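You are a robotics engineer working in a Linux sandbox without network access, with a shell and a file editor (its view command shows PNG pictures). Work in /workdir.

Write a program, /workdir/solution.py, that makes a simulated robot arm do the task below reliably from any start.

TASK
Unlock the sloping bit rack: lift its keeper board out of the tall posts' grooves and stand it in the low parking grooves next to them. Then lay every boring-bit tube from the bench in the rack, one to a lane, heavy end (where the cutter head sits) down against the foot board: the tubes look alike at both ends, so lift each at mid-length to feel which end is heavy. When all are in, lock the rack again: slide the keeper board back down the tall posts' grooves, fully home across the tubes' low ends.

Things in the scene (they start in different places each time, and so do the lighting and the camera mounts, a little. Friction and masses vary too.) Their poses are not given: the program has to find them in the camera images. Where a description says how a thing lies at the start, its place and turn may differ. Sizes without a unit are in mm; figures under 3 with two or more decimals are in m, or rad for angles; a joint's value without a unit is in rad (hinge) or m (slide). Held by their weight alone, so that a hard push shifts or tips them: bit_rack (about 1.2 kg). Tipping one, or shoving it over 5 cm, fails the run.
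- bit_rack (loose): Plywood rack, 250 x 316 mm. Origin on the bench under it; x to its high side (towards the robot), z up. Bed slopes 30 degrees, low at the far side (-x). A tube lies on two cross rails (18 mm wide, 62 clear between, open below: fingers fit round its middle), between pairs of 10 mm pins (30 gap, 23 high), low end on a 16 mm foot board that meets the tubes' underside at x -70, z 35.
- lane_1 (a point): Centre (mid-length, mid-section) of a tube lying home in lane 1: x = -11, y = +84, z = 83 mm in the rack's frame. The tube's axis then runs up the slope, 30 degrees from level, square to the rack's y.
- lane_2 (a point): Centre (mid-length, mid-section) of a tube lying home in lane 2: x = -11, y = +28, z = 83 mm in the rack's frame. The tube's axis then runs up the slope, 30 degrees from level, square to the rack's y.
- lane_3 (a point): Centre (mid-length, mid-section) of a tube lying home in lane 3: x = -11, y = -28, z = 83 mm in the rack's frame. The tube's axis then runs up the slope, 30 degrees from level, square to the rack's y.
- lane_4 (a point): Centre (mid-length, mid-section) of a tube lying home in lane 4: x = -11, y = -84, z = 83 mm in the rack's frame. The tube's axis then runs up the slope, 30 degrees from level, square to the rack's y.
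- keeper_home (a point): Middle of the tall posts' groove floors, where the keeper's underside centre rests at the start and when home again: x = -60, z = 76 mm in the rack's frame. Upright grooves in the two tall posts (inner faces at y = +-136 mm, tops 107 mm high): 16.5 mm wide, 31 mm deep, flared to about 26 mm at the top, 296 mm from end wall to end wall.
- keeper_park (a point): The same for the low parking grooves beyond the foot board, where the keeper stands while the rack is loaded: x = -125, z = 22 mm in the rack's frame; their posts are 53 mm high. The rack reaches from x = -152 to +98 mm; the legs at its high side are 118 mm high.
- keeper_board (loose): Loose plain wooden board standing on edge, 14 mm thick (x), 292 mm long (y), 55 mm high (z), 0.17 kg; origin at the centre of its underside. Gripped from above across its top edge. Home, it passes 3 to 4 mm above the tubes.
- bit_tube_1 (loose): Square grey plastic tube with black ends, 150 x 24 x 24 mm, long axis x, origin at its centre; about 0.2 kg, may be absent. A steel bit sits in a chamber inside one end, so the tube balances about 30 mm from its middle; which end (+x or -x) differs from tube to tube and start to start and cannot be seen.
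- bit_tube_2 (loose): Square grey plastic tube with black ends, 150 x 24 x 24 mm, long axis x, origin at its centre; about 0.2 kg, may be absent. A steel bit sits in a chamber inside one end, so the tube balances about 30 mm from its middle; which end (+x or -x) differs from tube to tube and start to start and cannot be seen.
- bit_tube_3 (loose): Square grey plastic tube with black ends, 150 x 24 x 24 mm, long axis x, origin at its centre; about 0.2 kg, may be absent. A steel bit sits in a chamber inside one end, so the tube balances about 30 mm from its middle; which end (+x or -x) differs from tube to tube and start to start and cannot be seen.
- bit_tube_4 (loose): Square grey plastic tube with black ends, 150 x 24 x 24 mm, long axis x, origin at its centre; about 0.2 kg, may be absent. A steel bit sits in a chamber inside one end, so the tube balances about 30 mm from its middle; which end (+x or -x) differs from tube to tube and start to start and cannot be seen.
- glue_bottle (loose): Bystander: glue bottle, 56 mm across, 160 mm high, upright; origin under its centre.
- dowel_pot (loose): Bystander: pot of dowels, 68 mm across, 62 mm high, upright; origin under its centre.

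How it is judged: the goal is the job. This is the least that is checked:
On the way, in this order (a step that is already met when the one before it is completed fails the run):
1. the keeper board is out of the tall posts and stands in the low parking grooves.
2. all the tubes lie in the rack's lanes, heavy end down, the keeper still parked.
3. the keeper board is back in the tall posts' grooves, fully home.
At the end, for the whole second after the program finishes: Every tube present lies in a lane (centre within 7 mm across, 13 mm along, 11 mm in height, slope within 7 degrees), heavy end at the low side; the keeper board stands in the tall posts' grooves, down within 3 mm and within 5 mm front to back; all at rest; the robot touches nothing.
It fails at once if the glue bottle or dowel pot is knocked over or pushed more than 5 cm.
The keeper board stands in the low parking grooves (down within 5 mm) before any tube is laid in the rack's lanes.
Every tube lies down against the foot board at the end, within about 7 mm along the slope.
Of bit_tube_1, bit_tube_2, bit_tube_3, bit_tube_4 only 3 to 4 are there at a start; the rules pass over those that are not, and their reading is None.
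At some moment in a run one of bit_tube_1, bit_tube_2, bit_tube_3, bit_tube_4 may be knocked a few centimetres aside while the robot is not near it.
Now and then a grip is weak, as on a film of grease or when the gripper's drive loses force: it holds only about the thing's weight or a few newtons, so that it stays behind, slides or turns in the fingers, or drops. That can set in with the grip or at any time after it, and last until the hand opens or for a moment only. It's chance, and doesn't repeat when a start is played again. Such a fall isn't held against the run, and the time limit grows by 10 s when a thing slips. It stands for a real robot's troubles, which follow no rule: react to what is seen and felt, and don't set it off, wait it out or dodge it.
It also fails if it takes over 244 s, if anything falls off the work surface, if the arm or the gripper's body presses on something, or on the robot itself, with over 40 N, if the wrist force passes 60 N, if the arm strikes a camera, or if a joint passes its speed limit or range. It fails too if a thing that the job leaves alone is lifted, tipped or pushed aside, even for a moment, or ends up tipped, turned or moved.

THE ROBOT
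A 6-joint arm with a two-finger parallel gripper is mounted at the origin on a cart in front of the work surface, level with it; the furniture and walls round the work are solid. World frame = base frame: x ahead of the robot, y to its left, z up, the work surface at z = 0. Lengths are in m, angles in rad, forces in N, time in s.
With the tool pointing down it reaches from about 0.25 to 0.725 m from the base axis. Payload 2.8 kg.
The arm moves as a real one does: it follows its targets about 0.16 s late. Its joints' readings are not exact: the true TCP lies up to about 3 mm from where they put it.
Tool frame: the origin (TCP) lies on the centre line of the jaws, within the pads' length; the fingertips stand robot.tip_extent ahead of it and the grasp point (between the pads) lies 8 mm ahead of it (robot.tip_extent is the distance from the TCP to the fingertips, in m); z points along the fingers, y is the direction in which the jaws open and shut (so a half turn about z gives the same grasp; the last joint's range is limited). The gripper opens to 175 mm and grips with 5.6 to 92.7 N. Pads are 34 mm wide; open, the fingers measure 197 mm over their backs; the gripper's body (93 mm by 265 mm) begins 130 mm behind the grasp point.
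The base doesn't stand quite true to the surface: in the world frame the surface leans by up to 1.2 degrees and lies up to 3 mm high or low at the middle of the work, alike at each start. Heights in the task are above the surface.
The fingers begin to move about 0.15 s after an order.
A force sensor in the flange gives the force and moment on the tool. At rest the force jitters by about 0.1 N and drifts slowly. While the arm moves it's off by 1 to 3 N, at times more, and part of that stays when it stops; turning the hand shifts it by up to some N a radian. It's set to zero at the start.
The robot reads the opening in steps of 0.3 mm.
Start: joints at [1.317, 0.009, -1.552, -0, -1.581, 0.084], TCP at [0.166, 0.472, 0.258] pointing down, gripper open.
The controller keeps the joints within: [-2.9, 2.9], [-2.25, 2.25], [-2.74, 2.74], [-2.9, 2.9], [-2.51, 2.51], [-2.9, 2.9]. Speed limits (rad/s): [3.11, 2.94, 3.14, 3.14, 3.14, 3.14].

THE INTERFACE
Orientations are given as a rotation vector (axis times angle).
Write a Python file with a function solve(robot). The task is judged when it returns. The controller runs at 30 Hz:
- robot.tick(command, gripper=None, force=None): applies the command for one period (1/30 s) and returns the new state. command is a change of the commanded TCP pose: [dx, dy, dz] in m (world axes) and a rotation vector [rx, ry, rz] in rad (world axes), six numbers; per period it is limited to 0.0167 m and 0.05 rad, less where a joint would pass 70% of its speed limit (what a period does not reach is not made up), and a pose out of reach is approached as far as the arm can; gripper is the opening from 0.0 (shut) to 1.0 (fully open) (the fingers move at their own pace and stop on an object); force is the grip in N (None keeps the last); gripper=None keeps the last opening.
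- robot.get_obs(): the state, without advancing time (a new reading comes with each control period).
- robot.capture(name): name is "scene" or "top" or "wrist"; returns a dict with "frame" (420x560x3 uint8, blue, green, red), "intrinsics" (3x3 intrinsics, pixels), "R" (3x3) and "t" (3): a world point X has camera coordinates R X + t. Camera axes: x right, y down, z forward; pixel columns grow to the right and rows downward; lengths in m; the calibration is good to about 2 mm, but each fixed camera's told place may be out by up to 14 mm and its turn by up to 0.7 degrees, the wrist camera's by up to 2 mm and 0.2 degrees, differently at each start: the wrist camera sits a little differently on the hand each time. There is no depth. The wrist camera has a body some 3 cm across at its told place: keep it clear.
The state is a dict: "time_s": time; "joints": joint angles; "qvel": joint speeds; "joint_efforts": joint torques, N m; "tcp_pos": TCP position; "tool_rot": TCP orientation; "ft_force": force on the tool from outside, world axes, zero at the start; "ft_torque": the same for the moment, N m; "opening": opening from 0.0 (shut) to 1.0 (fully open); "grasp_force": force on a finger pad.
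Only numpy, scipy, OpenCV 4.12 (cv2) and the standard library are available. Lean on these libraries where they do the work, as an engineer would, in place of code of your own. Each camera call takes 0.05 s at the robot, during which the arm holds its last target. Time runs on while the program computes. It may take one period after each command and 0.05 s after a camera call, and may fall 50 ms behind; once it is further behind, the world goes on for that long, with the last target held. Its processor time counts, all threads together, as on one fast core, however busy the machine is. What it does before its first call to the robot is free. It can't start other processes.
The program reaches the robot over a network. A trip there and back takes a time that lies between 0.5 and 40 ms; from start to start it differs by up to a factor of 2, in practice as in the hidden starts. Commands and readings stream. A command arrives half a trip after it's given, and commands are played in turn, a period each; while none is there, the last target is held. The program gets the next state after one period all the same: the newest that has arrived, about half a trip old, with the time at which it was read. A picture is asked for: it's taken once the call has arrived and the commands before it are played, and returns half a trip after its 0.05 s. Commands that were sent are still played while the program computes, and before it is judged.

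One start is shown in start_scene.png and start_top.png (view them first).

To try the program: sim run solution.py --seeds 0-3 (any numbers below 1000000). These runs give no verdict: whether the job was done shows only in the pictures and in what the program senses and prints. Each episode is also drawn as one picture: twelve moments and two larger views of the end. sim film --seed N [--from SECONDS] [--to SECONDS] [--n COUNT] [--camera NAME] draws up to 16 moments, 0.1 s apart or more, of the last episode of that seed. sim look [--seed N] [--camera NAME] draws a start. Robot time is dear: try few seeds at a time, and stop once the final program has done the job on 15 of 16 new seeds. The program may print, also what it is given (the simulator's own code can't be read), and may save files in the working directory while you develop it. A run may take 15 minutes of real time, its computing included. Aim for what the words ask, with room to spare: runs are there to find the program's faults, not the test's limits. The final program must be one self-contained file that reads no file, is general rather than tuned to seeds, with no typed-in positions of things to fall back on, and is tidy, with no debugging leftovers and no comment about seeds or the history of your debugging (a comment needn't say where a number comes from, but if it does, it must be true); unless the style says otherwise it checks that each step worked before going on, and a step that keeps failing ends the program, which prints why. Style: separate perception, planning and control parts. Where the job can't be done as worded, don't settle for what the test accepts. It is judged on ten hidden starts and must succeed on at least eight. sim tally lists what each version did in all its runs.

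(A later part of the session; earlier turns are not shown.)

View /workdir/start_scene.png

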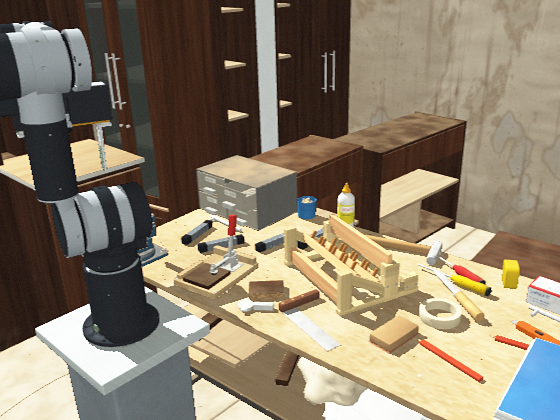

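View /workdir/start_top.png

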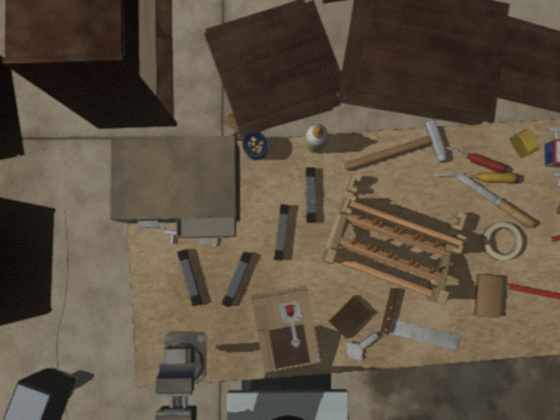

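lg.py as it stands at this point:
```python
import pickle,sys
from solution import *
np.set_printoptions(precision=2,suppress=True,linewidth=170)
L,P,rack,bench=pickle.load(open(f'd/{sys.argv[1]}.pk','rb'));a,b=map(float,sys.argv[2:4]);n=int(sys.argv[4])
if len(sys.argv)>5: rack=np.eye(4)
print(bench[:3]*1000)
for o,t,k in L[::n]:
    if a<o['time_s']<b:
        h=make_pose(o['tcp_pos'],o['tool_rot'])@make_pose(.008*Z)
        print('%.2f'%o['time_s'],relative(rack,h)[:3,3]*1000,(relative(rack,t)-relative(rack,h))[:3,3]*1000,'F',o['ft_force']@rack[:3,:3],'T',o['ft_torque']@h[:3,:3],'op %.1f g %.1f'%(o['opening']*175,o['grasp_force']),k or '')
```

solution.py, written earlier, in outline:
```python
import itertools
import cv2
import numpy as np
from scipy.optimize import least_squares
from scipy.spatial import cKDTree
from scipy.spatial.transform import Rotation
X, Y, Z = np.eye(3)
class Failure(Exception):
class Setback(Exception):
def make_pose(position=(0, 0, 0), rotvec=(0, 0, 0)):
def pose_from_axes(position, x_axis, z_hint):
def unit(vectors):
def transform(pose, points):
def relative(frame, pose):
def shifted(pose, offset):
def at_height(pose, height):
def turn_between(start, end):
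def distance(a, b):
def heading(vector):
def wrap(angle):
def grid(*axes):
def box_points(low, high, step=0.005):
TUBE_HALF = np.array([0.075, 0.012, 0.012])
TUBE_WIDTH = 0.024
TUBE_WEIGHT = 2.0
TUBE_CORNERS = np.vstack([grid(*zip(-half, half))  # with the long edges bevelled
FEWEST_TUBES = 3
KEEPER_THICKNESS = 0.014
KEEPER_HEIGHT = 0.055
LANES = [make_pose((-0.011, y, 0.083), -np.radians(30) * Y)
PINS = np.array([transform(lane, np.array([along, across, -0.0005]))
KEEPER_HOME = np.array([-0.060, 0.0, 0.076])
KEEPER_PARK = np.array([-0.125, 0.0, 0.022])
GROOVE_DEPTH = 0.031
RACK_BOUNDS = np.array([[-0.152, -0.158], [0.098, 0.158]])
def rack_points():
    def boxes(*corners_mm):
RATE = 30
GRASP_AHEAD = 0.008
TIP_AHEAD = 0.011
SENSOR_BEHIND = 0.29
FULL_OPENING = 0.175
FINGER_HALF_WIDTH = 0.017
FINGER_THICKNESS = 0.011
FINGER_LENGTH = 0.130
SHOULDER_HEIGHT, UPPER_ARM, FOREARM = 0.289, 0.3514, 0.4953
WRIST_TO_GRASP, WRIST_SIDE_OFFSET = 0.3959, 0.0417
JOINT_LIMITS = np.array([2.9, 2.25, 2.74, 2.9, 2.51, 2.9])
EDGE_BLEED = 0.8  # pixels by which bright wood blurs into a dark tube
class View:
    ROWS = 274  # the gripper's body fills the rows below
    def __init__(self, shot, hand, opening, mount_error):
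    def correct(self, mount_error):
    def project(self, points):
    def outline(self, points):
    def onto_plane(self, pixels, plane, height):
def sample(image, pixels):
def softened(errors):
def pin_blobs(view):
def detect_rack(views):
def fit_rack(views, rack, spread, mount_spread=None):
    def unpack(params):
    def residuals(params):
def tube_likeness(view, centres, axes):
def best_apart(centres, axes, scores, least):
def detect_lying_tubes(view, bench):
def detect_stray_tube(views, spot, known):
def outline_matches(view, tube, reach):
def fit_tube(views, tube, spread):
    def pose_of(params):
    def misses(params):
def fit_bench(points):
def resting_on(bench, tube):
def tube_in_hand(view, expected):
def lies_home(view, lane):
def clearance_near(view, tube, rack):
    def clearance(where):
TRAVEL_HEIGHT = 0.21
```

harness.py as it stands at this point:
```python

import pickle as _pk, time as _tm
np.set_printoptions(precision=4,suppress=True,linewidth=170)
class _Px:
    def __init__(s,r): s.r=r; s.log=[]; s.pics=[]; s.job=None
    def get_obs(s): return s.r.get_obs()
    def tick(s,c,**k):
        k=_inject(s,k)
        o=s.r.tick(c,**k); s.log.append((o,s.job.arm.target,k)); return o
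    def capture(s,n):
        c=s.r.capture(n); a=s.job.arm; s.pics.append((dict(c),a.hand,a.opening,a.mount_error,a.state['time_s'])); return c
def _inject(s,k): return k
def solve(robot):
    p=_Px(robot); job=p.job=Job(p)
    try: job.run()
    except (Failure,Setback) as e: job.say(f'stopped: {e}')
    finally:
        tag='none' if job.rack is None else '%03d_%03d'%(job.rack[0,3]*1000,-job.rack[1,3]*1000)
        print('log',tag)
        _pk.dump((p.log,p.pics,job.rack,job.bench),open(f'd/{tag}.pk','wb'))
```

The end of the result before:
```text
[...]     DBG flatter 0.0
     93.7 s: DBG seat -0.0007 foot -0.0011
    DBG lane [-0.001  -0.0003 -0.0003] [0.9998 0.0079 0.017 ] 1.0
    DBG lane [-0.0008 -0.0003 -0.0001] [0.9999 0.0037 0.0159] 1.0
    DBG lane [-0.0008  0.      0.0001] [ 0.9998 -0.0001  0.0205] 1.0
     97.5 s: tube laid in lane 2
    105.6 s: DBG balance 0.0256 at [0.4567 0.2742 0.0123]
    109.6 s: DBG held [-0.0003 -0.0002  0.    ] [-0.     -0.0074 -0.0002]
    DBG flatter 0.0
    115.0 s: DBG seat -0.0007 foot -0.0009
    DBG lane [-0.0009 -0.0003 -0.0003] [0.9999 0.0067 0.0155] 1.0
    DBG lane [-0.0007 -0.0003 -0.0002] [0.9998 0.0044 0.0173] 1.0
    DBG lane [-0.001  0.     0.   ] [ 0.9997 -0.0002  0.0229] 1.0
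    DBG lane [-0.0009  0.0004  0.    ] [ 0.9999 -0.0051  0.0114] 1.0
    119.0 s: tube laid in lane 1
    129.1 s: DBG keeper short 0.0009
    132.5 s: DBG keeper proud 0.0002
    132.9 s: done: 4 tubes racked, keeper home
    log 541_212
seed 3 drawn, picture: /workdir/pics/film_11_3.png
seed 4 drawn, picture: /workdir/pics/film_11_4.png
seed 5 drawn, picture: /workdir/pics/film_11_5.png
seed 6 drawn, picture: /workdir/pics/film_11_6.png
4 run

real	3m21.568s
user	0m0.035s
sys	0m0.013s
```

```bash
cd /workdir; cat > vw.py <<'E'
import pickle,sys
from solution import *
np.set_printoptions(precision=3,suppress=True,linewidth=170)
I=[]
for a in sys.argv[1:]:
    tag,t0,t1=a.split(':');L,P,rack,bench=pickle.load(open(f'd/{tag}.pk','rb'))
    for i,p in enumerate(P):
        if float(t0)<=p[4]<=float(t1):
            v=View(*p[:3],P[-1][3]);im=p[0]['frame'][:295].copy()
            for t in detect_lying_tubes(v,bench):
                cv2.polylines(im,[v.outline(transform(t,TUBE_CORNERS))],True,(0,0,255));print(tag,i,t[:3,3],tube_likeness(v,t[None,:3,3],t[None,:3,0]),round(fit_tube([v],t,np.ones(6)*1e-4)[1],2))
            cv2.putText(im,f'{i} {p[4]:.0f}s',(5,285),0,.6,(0,255,0),2);I.append(im)
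while len(I)%3:I.append(I[0]*0)
cv2.imwrite('m.png',np.vstack([np.hstack(I[i:i+3]) for i in range(0,len(I),3)]))
E
python3 vw.py 519_273:0:7 519_273:26:33 519_273:68:72 536_244:105:113; python3 lg.py 536_244 51.8 53.5 2 w;python3 lg.py 536_244 81.6 83.2 3 w; python3 lg.py 515_270 91.3 94.2 4 w; python3 lg.py 519_273 72.6 73.3 2 w; python3 lg.py 536_244 29.4 30.5 2 w
```

View /workdir/m.png

```text
519_273 0 [0.476 0.328 0.009] [0.746] 1.0
519_273 0 [0.555 0.08  0.012] [0.385] 0.81
519_273 1 [0.476 0.328 0.009] [0.972] 1.0
519_273 1 [0.555 0.08  0.011] [1.] 1.0
519_273 1 [0.462 0.187 0.01 ] [0.826] 1.0
519_273 2 [0.556 0.08  0.012] [1.] 1.0
519_273 2 [0.476 0.329 0.009] [0.973] 1.0
519_273 2 [0.462 0.187 0.01 ] [1.] 1.0
519_273 3 [0.557 0.079 0.012] [1.] 1.0
519_273 8 [0.556 0.08  0.012] [0.614] 1.0
519_273 9 [0.462 0.187 0.01 ] [0.752] 1.0
519_273 9 [0.556 0.08  0.012] [0.747] 1.0
519_273 9 [0.596 0.377 0.008] [0.621] 0.6
519_273 10 [0.557 0.079 0.012] [0.866] 1.0
519_273 11 [0.556 0.08  0.012] [0.748] 1.0
519_273 12 [0.556 0.079 0.012] [1.] 1.0
519_273 16 [0.556 0.08  0.012] [0.889] 1.0
536_244 19 [ 0.602 -0.14   0.015] [0.422] 0.56
536_244 21 [ 0.556 -0.269  0.016] [0.411] 0.61
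[[999.99  -0.02   3.58 488.86]
 [ -0.02 999.96   9.45  95.07]
 [ -3.58  -9.45 999.95   1.05]]
51.83 [458.38 194.76  25.  ] [-0.19 -0.25 -0.62] F [ 0.33 -1.27  0.19] T [ 0.01 -0.01  0.01] op 23.9 g 15.0 
51.90 [458.38 194.77  25.  ] [-0.19 -0.25 -0.62] F [-0.05 -1.36  0.22] T [-0.04  0.01  0.01] op 23.7 g 60.0 
51.97 [458.38 194.77  25.  ] [-0.19 -0.25 -0.62] F [ 0.37 -1.56  0.56] T [-0.01  0.03  0.02] op 23.9 g 21.4 
52.03 [458.38 194.78  25.01] [-0.19 -0.26 -0.63] F [ 0.18 -1.01  0.21] T [0.03 0.02 0.02] op 23.9 g 14.2 
52.10 [458.38 194.78  25.  ] [-0.19 -0.26 -0.63] F [ 0.34 -1.14  0.71] T [0.04 0.03 0.03] op 23.9 g 13.9 
52.17 [458.39 194.77  25.01] [-0.19 -0.25 -0.63] F [ 0.33 -1.16  0.81] T [0.03 0.02 0.02] op 23.9 g 13.8 
52.23 [458.38 194.78  25.01] [-0.19 -0.26 -0.57] F [ 0.04 -1.2   0.32] T [0.04 0.02 0.03] op 23.9 g 13.8 
52.30 [458.39 194.77  25.  ] [-0.19 -0.25  0.23] F [ 0.41 -1.12  0.52] T [0.03 0.02 0.03] op 23.9 g 13.8 
52.37 [458.39 194.77  25.01] [-0.19 -0.25  2.43] F [ 0.21 -1.18  0.18] T [0.03 0.02 0.03] op 23.9 g 13.8 
52.43 [458.39 194.77  25.01] [-0.19 -0.25  5.37] F [ 0.49 -1.03 -0.34] T [0.04 0.06 0.02] op 23.9 g 13.8 
52.50 [457.43 194.26  25.59] [0.77 0.26 7.74] F [ 0.95 -1.12 -2.12] T [0.02 0.1  0.01] op 23.9 g 13.8 
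52.57 [456.42 193.71  27.77] [1.77 0.81 7.75] F [-0.24 -0.89 -2.37] T [ 0.02 -0.03 -0.  ] op 23.9 g 13.8 
52.63 [456.86 193.93  31.15] [1.33 0.59 5.17] F [ 0.47 -1.52 -1.37] T [-0.05 -0.04  0.03] op 23.9 g 13.8 
52.70 [457.74 194.4   34.12] [0.45 0.12 2.26] F [ 0.76 -2.09 -1.12] T [-0.02 -0.01  0.02] op 23.7 g 13.8 
52.77 [458.44 194.74  36.13] [-0.25 -0.22  0.25] F [-4.44  2.08 32.73] T [ 1.12 -0.67  0.1 ] op 18.5 g 22.7 
52.83 [459.27 195.17  37.37] [-1.08 -0.65 -0.99] F [ 0.69 -1.92 -0.73] T [-0.04  0.03  0.01] op 4.9 g 0.0 
52.90 [459.09 195.08  37.38] [-0.9  -0.56 -1.  ] F [ 0.34 -2.07 -0.68] T [-0.03 -0.01  0.01] op 1.3 g 0.0 
52.97 [458.96 195.01  37.4 ] [-0.77 -0.49 -1.02] F [ 0.65 -1.55 -0.38] T [-0.01  0.01  0.01] op 0.5 g 0.0 
53.03 [458.88 194.96  37.39] [-0.69 -0.44 -1.01] F [ 0.21 -1.5  -1.08] T [-0.02  0.01  0.01] op 0.5 g 0.0 
53.10 [458.83 194.94  37.39] [-0.64 -0.42 -1.01] F [ 0.07 -1.68 -0.36] T [-0.01  0.01  0.01] op 0.5 g 0.0 
53.17 [458.79 194.92  37.39] [-0.6  -0.4  -1.01] F [-0.06 -1.73 -0.68] T [-0.02 -0.    0.01] op 0.5 g 0.0 
53.23 [458.77 194.9   37.39] [-0.58 -0.38 -1.01] F [ 0.2  -1.63 -0.74] T [-0.01 -0.    0.01] op 0.5 g 0.0 
53.30 [458.75 194.89  37.39] [-0.56 -0.37 -1.01] F [ 0.41 -1.7  -1.18] T [-0.01  0.    0.02] op 0.5 g 0.0 
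53.37 [458.74 194.89  37.39] [-0.55 -0.37 -1.01] F [ 0.35 -1.6  -0.77] T [-0.01  0.01  0.02] op 0.5 g 0.0 
53.43 [458.73 194.88  37.39] [-0.54 -0.36 -1.01] F [ 0.3  -1.59 -0.68] T [-0.01  0.01  0.01] op 0.5 g 0.0 
[[999.99  -0.02   3.58 488.86]
 [ -0.02 999.96   9.45  95.07]
 [ -3.58  -9.45 999.95   1.05]]
81.64 [421.41 338.31  23.72] [-0.32 -0.26 -0.61] F [-0.02 -1.9   0.03] T [0.06 0.02 0.02] op 23.9 g 3.5 
81.74 [421.41 338.3   23.72] [-0.32 -0.25 -0.6 ] F [-0.53 -2.62  0.19] T [-0.08  0.03  0.02] op 23.9 g 1.9 
81.84 [421.41 338.3   23.72] [-0.32 -0.24 -0.61] F [-0.21 -2.52  0.1 ] T [-0.08  0.02  0.02] op 23.9 g 1.9 
81.94 [421.4  338.3   23.72] [-0.31 -0.25  0.26] F [-0.45 -2.48  0.08] T [-0.08  0.02  0.02] op 23.9 g 1.9 
82.04 [421.41 338.3   23.72] [-0.32 -0.25  3.89] F [-0.26 -2.11  0.13] T [-0.08  0.01  0.02] op 23.9 g 1.9 
82.14 [420.65 337.58  24.26] [0.44 0.47 7.79] F [ 0.03 -1.95 -0.49] T [0.12 0.03 0.01] op 24.2 g 1.9 
82.24 [419.96 336.91  28.13] [1.13 1.15 6.68] F [ 0.14 -3.18 -0.77] T [-0.12  0.01  0.02] op 23.9 g 1.9 
82.34 [420.81 337.7   32.83] [0.28 0.35 2.28] F [ 0.08 -2.02 -0.14] T [-0.09  0.01  0.02] op 23.9 g 1.9 
82.44 [421.38 338.23  35.14] [-0.29 -0.18 -0.02] F [-0.21 -2.61  2.63] T [-0.28  0.03  0.02] op 19.8 g 1.9 
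82.54 [421.67 338.52  35.82] [-0.58 -0.46 -0.71] F [-0.62 -2.48  2.49] T [0.03 0.04 0.02] op 7.5 g 1.6 
82.64 [421.67 338.51  35.83] [-0.58 -0.46 -0.72] F [-0.17 -2.17  2.29] T [0.07 0.06 0.02] op 1.0 g 1.4 
82.74 [421.51 338.36  35.83] [-0.42 -0.31 -0.72] F [-0.22 -2.12  2.64] T [0.04 0.07 0.02] op 0.5 g 1.6 
82.84 [421.47 338.32  35.83] [-0.38 -0.27 -0.72] F [-0.01 -2.17  2.89] T [0.06 0.06 0.02] op 0.5 g 1.6 
82.94 [421.45 338.3   35.83] [-0.36 -0.25 -0.72] F [-0.22 -2.07  2.73] T [0.05 0.07 0.02] op 0.5 g 1.6 
83.04 [421.43 338.28  35.83] [-0.34 -0.23 -0.72] F [ 0.26 -2.21  2.4 ] T [0.05 0.07 0.02] op 0.5 g 1.6 
83.14 [421.42 338.27  35.83] [-0.33 -0.22 -0.72] F [-0.24 -1.93  2.87] T [0.06 0.06 0.01] op 0.5 g 1.6 
[[1000.      0.01   -2.03  511.25]
 [   0.01  999.95   10.31   72.33]
 [   2.03  -10.31  999.94   -0.92]]
91.38 [428.29 227.03  26.35] [-0.05 -0.3  -3.81] F [ 5.85 -0.59  0.4 ] T [-0.05 -0.17  0.03] op 44.0 g 0.0 
91.51 [428.23 227.    23.17] [ 0.02 -0.27 -1.8 ] F [ 5.6  -0.77  0.19] T [-0.06 -0.18  0.03] op 44.0 g 0.0 
91.64 [428.17 226.96  21.98] [ 0.08 -0.23 -0.61] F [ 5.64 -0.87  0.11] T [-0.04 -0.17  0.02] op 44.0 g 0.0 
91.78 [428.32 227.07  21.98] [-0.08 -0.34 -0.61] F [ 5.23 -0.93  0.27] T [-0.05 -0.17  0.02] op 44.0 g 0.0 
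91.91 [428.34 227.08  21.98] [-0.1  -0.35 -0.61] F [ 5.45 -0.59  0.48] T [-0.05 -0.17  0.03] op 44.0 g 0.0 
92.04 [428.35 227.08  21.98] [-0.11 -0.35 -0.61] F [ 5.62 -0.79  0.3 ] T [-0.05 -0.17  0.03] op 44.0 g 0.0 
92.17 [428.35 227.08  21.98] [-0.1  -0.35 -0.61] F [ 5.3  -0.76  0.4 ] T [-0.05 -0.17  0.02] op 44.0 g 0.0 
92.31 [428.35 227.09  21.98] [-0.11 -0.35 -0.61] F [ 5.48 -0.93  0.58] T [-0.06 -0.17  0.02] op 44.0 g 0.0 
92.44 [428.38 227.03  21.99] [-0.14 -0.3  -0.62] F [ 5.19 -0.66  0.46] T [-0.05 -0.18  0.03] op 41.1 g 0.0 
92.58 [428.42 227.    22.  ] [-0.18 -0.26 -0.63] F [ 5.38 -1.1   0.93] T [-0.06 -0.2   0.02] op 23.9 g 15.0 
92.71 [428.43 227.    22.  ] [-0.19 -0.27 -0.63] F [ 5.01 -0.42  1.2 ] T [-0.05 -0.13  0.04] op 23.7 g 60.0 
92.84 [428.44 227.01  22.  ] [-0.2  -0.28 -0.63] F [ 5.48 -0.19  1.07] T [-0.19 -0.2   0.02] op 23.9 g 5.1 
92.97 [428.44 227.01  22.  ] [-0.2  -0.28 -0.64] F [ 5.71 -0.54  1.14] T [-0.17 -0.2   0.02] op 23.9 g 4.8 
93.11 [428.44 227.01  22.  ] [-0.2  -0.28  0.23] F [ 5.61 -0.31  1.01] T [-0.18 -0.2   0.01] op 23.9 g 4.8 
93.24 [428.44 227.01  22.01] [-0.2  -0.28  5.36] F [ 5.56 -0.02  0.22] T [-0.18 -0.21  0.02] op 23.9 g 4.8 
93.38 [426.65 225.82  24.93] [1.59 0.91 7.58] F [ 5.15 -0.23 -1.54] T [-0.1  -0.13  0.03] op 23.9 g 4.8 
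93.51 [427.8  226.55  31.2 ] [0.44 0.19 2.17] F [ 5.82 -1.13 -0.26] T [ 0.02 -0.16  0.03] op 23.9 g 4.8 
93.64 [428.34 226.9   33.41] [-0.1  -0.17 -0.04] F [ 4.94 -0.85 -1.11] T [-0.02 -0.15  0.03] op 23.9 g 4.8 
93.78 [428.33 226.89  33.61] [-0.09 -0.16 -0.24] F [ 5.25 -0.71 -0.67] T [-0.1  -0.15  0.03] op 23.9 g 4.8 
93.91 [428.34 226.89  33.73] [-0.09 -0.16 -0.36] F [ 5.21 -0.57 -0.71] T [-0.1  -0.15  0.02] op 23.9 g 4.8 
94.04 [428.33 226.89  33.78] [-0.09 -0.16 -0.41] F [ 4.96 -0.42 -0.76] T [-0.1  -0.15  0.03] op 23.9 g 4.8 
94.17 [428.34 226.9   33.86] [-0.1  -0.16 -0.5 ] F [ 4.56 -0.74 -0.61] T [-0.06 -0.15  0.02] op 23.9 g 4.8 
[[1000.     -0.      0.53  503.14]
 [  -0.    999.94   10.6    80.4 ]
 [  -0.53  -10.6   999.94   -0.43]]
72.67 [556.78  80.04  30.04] [-0.48 -0.24 -4.48] F [-2.17 -4.13 21.85] T [ 0.66  0.08 -0.04] op 44.0 g 10.9 
72.73 [557.11  80.02  29.85] [-0.81 -0.22  0.89] F [-8.27 -5.64 28.94] T [ 0.65 -0.49 -0.29] op 44.0 g 14.4 
72.80 [557.15  80.02  29.83] [-0.84 -0.22  1.31] F [-8.18 -4.85 29.3 ] T [ 0.7  -0.54 -0.31] op 44.0 g 14.4 
72.87 [557.13  80.02  29.86] [-0.82 -0.22  1.68] F [-7.76 -4.45 26.74] T [ 0.62 -0.53 -0.31] op 44.0 g 13.1 
72.93 [556.93  79.99  30.  ] [-0.63 -0.19  1.94] F [-4.17 -3.14 20.06] T [ 0.65 -0.27 -0.2 ] op 44.0 g 9.8 
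73.00 [556.8   79.97  30.07] [-0.5  -0.17  2.26] F [-1.61 -2.02 16.64] T [ 0.7  -0.09 -0.13] op 44.0 g 8.2 
73.07 [556.71  79.95  30.13] [-0.4  -0.15  2.6 ] F [ 0.14 -1.38 14.15] T [ 0.73  0.07 -0.07] op 44.0 g 6.9 
73.13 [556.62  79.93  30.19] [-0.32 -0.13  2.95] F [ 1.53 -0.56 11.48] T [ 0.75  0.18 -0.03] op 44.0 g 5.5 
73.20 [556.54  79.92  30.25] [-0.23 -0.12  3.29] F [ 3.39 -0.36  8.41] T [0.72 0.28 0.01] op 44.0 g 4.1 
73.27 [556.45  79.9   30.32] [-0.14 -0.1   3.61] F [5.16 0.41 4.88] T [0.68 0.36 0.06] op 44.0 g 2.5 
[[999.99  -0.02   3.58 488.86]
 [ -0.02 999.96   9.45  95.07]
 [ -3.58  -9.45 999.95   1.05]]
29.43 [537.36  98.38  52.51] [-0.22 -0.31 -8.52] F [ 0.46 -1.48  0.24] T [-0.01  0.02  0.02] op 44.0 g 0.0 
29.49 [537.21  98.34  48.36] [-0.07 -0.28 -7.88] F [ 0.33 -1.53 -0.18] T [-0.01  0.02  0.01] op 44.0 g 0.0 
29.56 [537.11  98.32  44.47] [ 0.03 -0.25 -6.35] F [ 0.34 -1.9  -0.25] T [-0.01  0.03  0.02] op 44.0 g 0.0 
29.62 [536.98  98.29  41.21] [ 0.16 -0.22 -4.08] F [ 0.53 -2.04 -0.86] T [-0.03  0.03  0.02] op 44.0 g 0.1 
29.69 [536.89  98.26  39.02] [ 0.25 -0.19 -2.05] F [ 0.42 -2.07  0.4 ] T [-0.04  0.03  0.02] op 44.0 g 0.1 
29.76 [536.94  98.27  38.  ] [ 0.2  -0.2  -1.03] F [ 0.24 -2.28  0.31] T [-0.07  0.02  0.02] op 44.0 g 0.3 
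29.82 [537.09  98.3   37.77] [ 0.05 -0.23 -0.81] F [-0.74 -2.58  0.71] T [-0.13 -0.05  0.  ] op 44.0 g 0.4 
29.89 [537.22  98.26  37.73] [-0.08 -0.2  -2.43] F [-0.4  -3.04  0.92] T [-0.14 -0.08  0.  ] op 44.0 g 0.4 
29.96 [537.53  98.27  37.3 ] [-0.39 -0.2  -3.67] F [-0.74 -3.35  2.26] T [-0.19 -0.04  0.02] op 44.0 g 0.7 
30.02 [537.72  98.24  36.2 ] [-0.58 -0.17 -4.23] F [-0.35 -3.54  3.04] T [-0.25  0.04  0.02] op 44.0 g 1.0 
30.09 [537.7   98.21  34.6 ] [-0.56 -0.14 -4.31] F [-0.08 -4.78  3.05] T [-0.31  0.06  0.05] op 44.0 g 1.2 
30.16 [537.57  98.17  32.82] [-0.43 -0.11 -4.19] F [-0.49 -5.26  3.24] T [-0.34  0.07  0.05] op 44.0 g 1.3 
30.23 [537.46  98.15  31.04] [-0.32 -0.08 -4.08] F [-0.18 -5.35  3.26] T [-0.37  0.07  0.05] op 44.0 g 1.5 
30.29 [537.4   98.13  29.34] [-0.26 -0.06 -4.04] F [-1.19 -6.14  4.55] T [-0.4   0.08  0.06] op 44.0 g 2.7 
30.36 [537.57  98.06  28.05] [-0.43  0.   -3.08] F [-1.21 -7.18  7.12] T [-0.6  -0.06  0.03] op 44.0 g 3.3 
30.43 [537.31  97.79  26.72] [-0.17  0.27  2.03] F [-0.61 -7.43  3.71] T [-0.59  0.04  0.07] op 44.0 g 2.5 
30.49 [537.14  97.7   26.42] [-0.    0.36  2.73] F [-0.91 -7.04  2.92] T [-0.65  0.02  0.06] op 44.0 g 2.5
```

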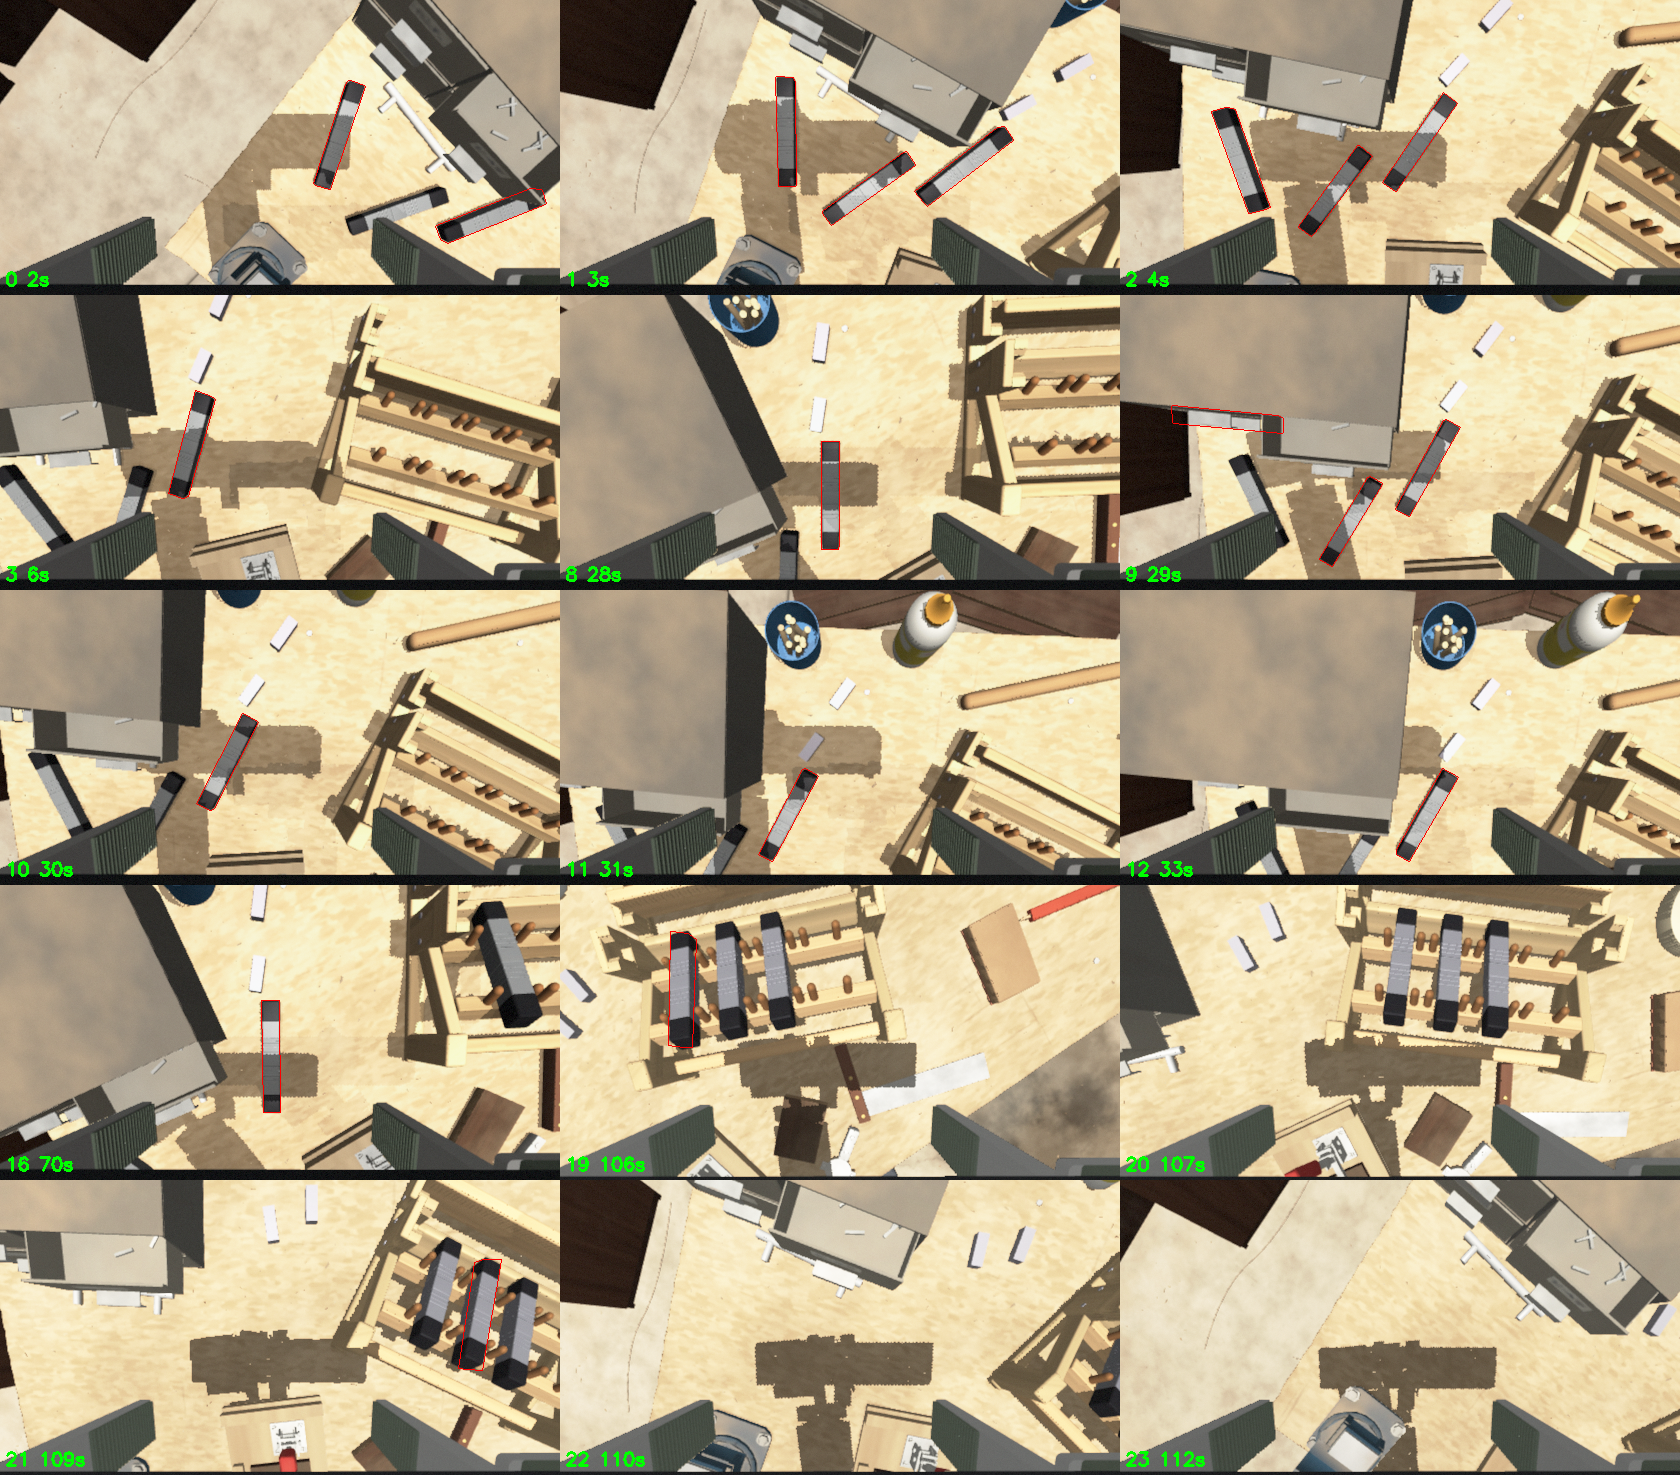

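```bash
cd /workdir; python3 lg.py 519_273 43.6 46.4 4 w; python3 lg.py 541_212 18.7 19.3 2; cat > off3.py <<'E'
import pickle
from solution import *
I=[]
for tag in '519_273 536_244 515_270 541_212 533_266 525_256'.split():
    L,P,rack,bench=pickle.load(open(f'd/{tag}.pk','rb'))
    xs=np.arange(.15,.9,.004);ys=np.arange(-.6,.6,.004);pts=grid(xs,ys,[.15]).reshape(len(xs),-1,3)
    seen=0;free=0
    for p in P[:9]:
        v=View(*p[:3],P[-1][3]);g=cv2.GaussianBlur(p[0]['frame'][:v.ROWS,:,1].astype(np.float32),(0,0),.7)
        lit=((g>.87*np.percentile(g[v.grey<.5],85))&(v.grey<.5)).astype(np.float32);lit=cv2.erode(lit,np.ones((3,3)))
        u=v.project(pts);s=sample(v.visible,u)>.5;seen=seen+s;free=free+(s&(sample(lit,u)>.5))
    im=np.where(free>0,255,np.where(seen>1,0,128)).astype(np.uint8)[::-1,::-1];I.append(cv2.resize(im,None,fx=2,fy=2))
cv2.imwrite('m.png',np.vstack([np.hstack(I[:3]),np.hstack(I[3:])]))
E
python3 off3.py
```

View /workdir/m.png

```text
[[1000.     -0.      0.53  503.14]
 [  -0.    999.94   10.6    80.4 ]
 [  -0.53  -10.6   999.94   -0.43]]
43.67 [447.14 195.27  66.98] [-0.15 -0.27 -5.48] F [ 4.36 -3.14 -1.76] T [-0.02  0.23  0.12] op 22.9 g 60.0 
43.80 [447.14 195.29  62.31] [-0.15 -0.28 -5.48] F [ 3.62 -2.16 -1.45] T [0.01 0.22 0.12] op 22.9 g 60.0 
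43.93 [447.13 195.3   57.65] [-0.14 -0.29 -5.48] F [ 4.14 -2.65 -1.06] T [0.01 0.25 0.14] op 22.9 g 60.0 
44.07 [447.12 195.31  52.98] [-0.13 -0.31 -5.48] F [ 3.75 -2.41 -1.41] T [-0.    0.23  0.13] op 22.9 g 60.0 
44.20 [447.12 195.33  48.31] [-0.13 -0.32 -5.48] F [ 3.76 -3.13 -0.53] T [-0.    0.25  0.14] op 22.9 g 60.0 
44.33 [447.11 195.34  43.64] [-0.12 -0.34 -5.47] F [ 3.46 -2.71 -0.71] T [0.03 0.22 0.13] op 22.9 g 60.0 
44.47 [447.1  195.35  38.97] [-0.11 -0.35 -5.47] F [ 3.2  -2.24 -1.66] T [0.01 0.22 0.13] op 22.9 g 60.0 
44.60 [447.13 195.29  34.31] [-0.14 -0.29 -5.48] F [ 3.73 -2.33 -0.76] T [0.01 0.22 0.13] op 22.9 g 60.0 
44.73 [447.12 195.02  33.27] [-0.13 -0.01  1.19] F [-7.47 -3.66 52.08] T [-1.67 -2.47  0.22] op 22.9 g 60.0 
44.87 [447.22 195.14  33.48] [-0.23 -0.13  1.78] F [-1.34 -1.97 19.61] T [-0.52 -1.21  0.17] op 22.9 g 60.0 
45.00 [447.25 195.16  33.56] [-0.26 -0.15  2.5 ] F [ 1.75 -1.04  9.2 ] T [ 0.14 -0.54  0.15] op 22.9 g 60.0 
45.13 [447.21 195.1   33.65] [-0.22 -0.1   3.21] F [ 5.14 -1.38  1.5 ] T [0.32 0.29 0.15] op 22.9 g 60.0 
45.27 [445.92 194.39  34.41] [1.07 0.62 2.65] F [ 3.38 -2.17 -2.72] T [-0.01  0.2   0.14] op 23.9 g 6.0 
45.40 [446.48 194.69  36.02] [0.51 0.31 1.04] F [ 4.12 -2.42 -2.12] T [-0.01  0.25  0.13] op 23.9 g 6.0 
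45.53 [447.07 195.02  37.01] [ 2.34 -1.25 -0.62] F [ 3.27 -2.05 -2.43] T [-0.03  0.23  0.13] op 23.9 g 6.0 
45.67 [450.08 195.22  38.53] [ 5.87 -4.78 -3.93] F [ 2.82 -2.35 -1.19] T [0.03 0.13 0.11] op 23.9 g 6.0 
45.80 [454.82 191.82  36.95] [ 2.32 -1.99 -2.76] F [ 4.4  -2.44 -2.44] T [-0.01  0.33  0.13] op 23.9 g 6.0 
45.93 [456.38 189.68  34.71] [ 2.48 -0.74 -5.34] F [ 2.96 -1.65 -1.42] T [-0.    0.18  0.12] op 23.9 g 6.0 
46.07 [458.84 189.17  31.43] [ 1.73 -1.11 -6.89] F [-0.2  -1.61 12.21] T [-0.46 -0.56  0.08] op 23.9 g 6.0 
46.20 [460.3  188.54  27.72] [-1.44  0.4   1.65] F [ 2.45 -1.14 11.15] T [ 0.07 -0.27  0.08] op 23.9 g 6.0 
46.33 [460.34 188.55  28.76] [-3.19  1.28  5.43] F [ 4.88 -2.34 -2.92] T [0.09 0.29 0.13] op 23.9 g 6.0 
[[1000.      0.01   -1.9   538.27]
 [   0.01  999.96    8.76   58.51]
 [   1.9    -8.76  999.96    2.25]]
18.76 [-125.17   -0.5    60.66] [0.17 0.5  0.71] F [ 5.72 -2.17 22.28] T [1.69 0.52 0.03] op 13.9 g 60.0 
18.82 [-125.17   -0.5    60.66] [0.17 0.5  1.11] F [ 6.21 -2.21 22.59] T [1.68 0.52 0.03] op 13.9 g 60.0 
18.89 [-125.17   -0.51   60.66] [0.17 0.51 1.51] F [ 6.25 -1.91 22.48] T [1.68 0.52 0.03] op 13.9 g 60.0 
18.96 [-125.14   -0.51   60.69] [0.14 0.51 1.87] F [ 4.55 -1.47 15.68] T [1.09 0.36 0.02] op 13.9 g 60.0 
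19.02 [-125.12   -0.51   60.7 ] [0.12 0.51 2.26] F [ 3.07 -1.05 12.67] T [0.73 0.26 0.02] op 13.9 g 60.0 
19.09 [-125.11   -0.51   60.72] [0.11 0.51 2.65] F [ 2.   -1.01  8.8 ] T [0.43 0.18 0.02] op 13.9 g 60.0 
19.16 [-125.1    -0.51   60.74] [0.1  0.51 3.03] F [ 1.44 -0.48  6.52] T [0.17 0.11 0.02] op 13.9 g 60.0 
19.23 [-125.09   -0.51   60.76] [0.09 0.51 3.41] F [ 0.35 -0.47  3.06] T [-0.09  0.04  0.01] op 13.9 g 60.0 
19.29 [-124.71   -0.54   60.8 ] [-0.29  0.54  3.56] F [ 0.87 -0.42 -1.18] T [-0.02 -0.03  0.  ] op 13.9 g 60.0
```

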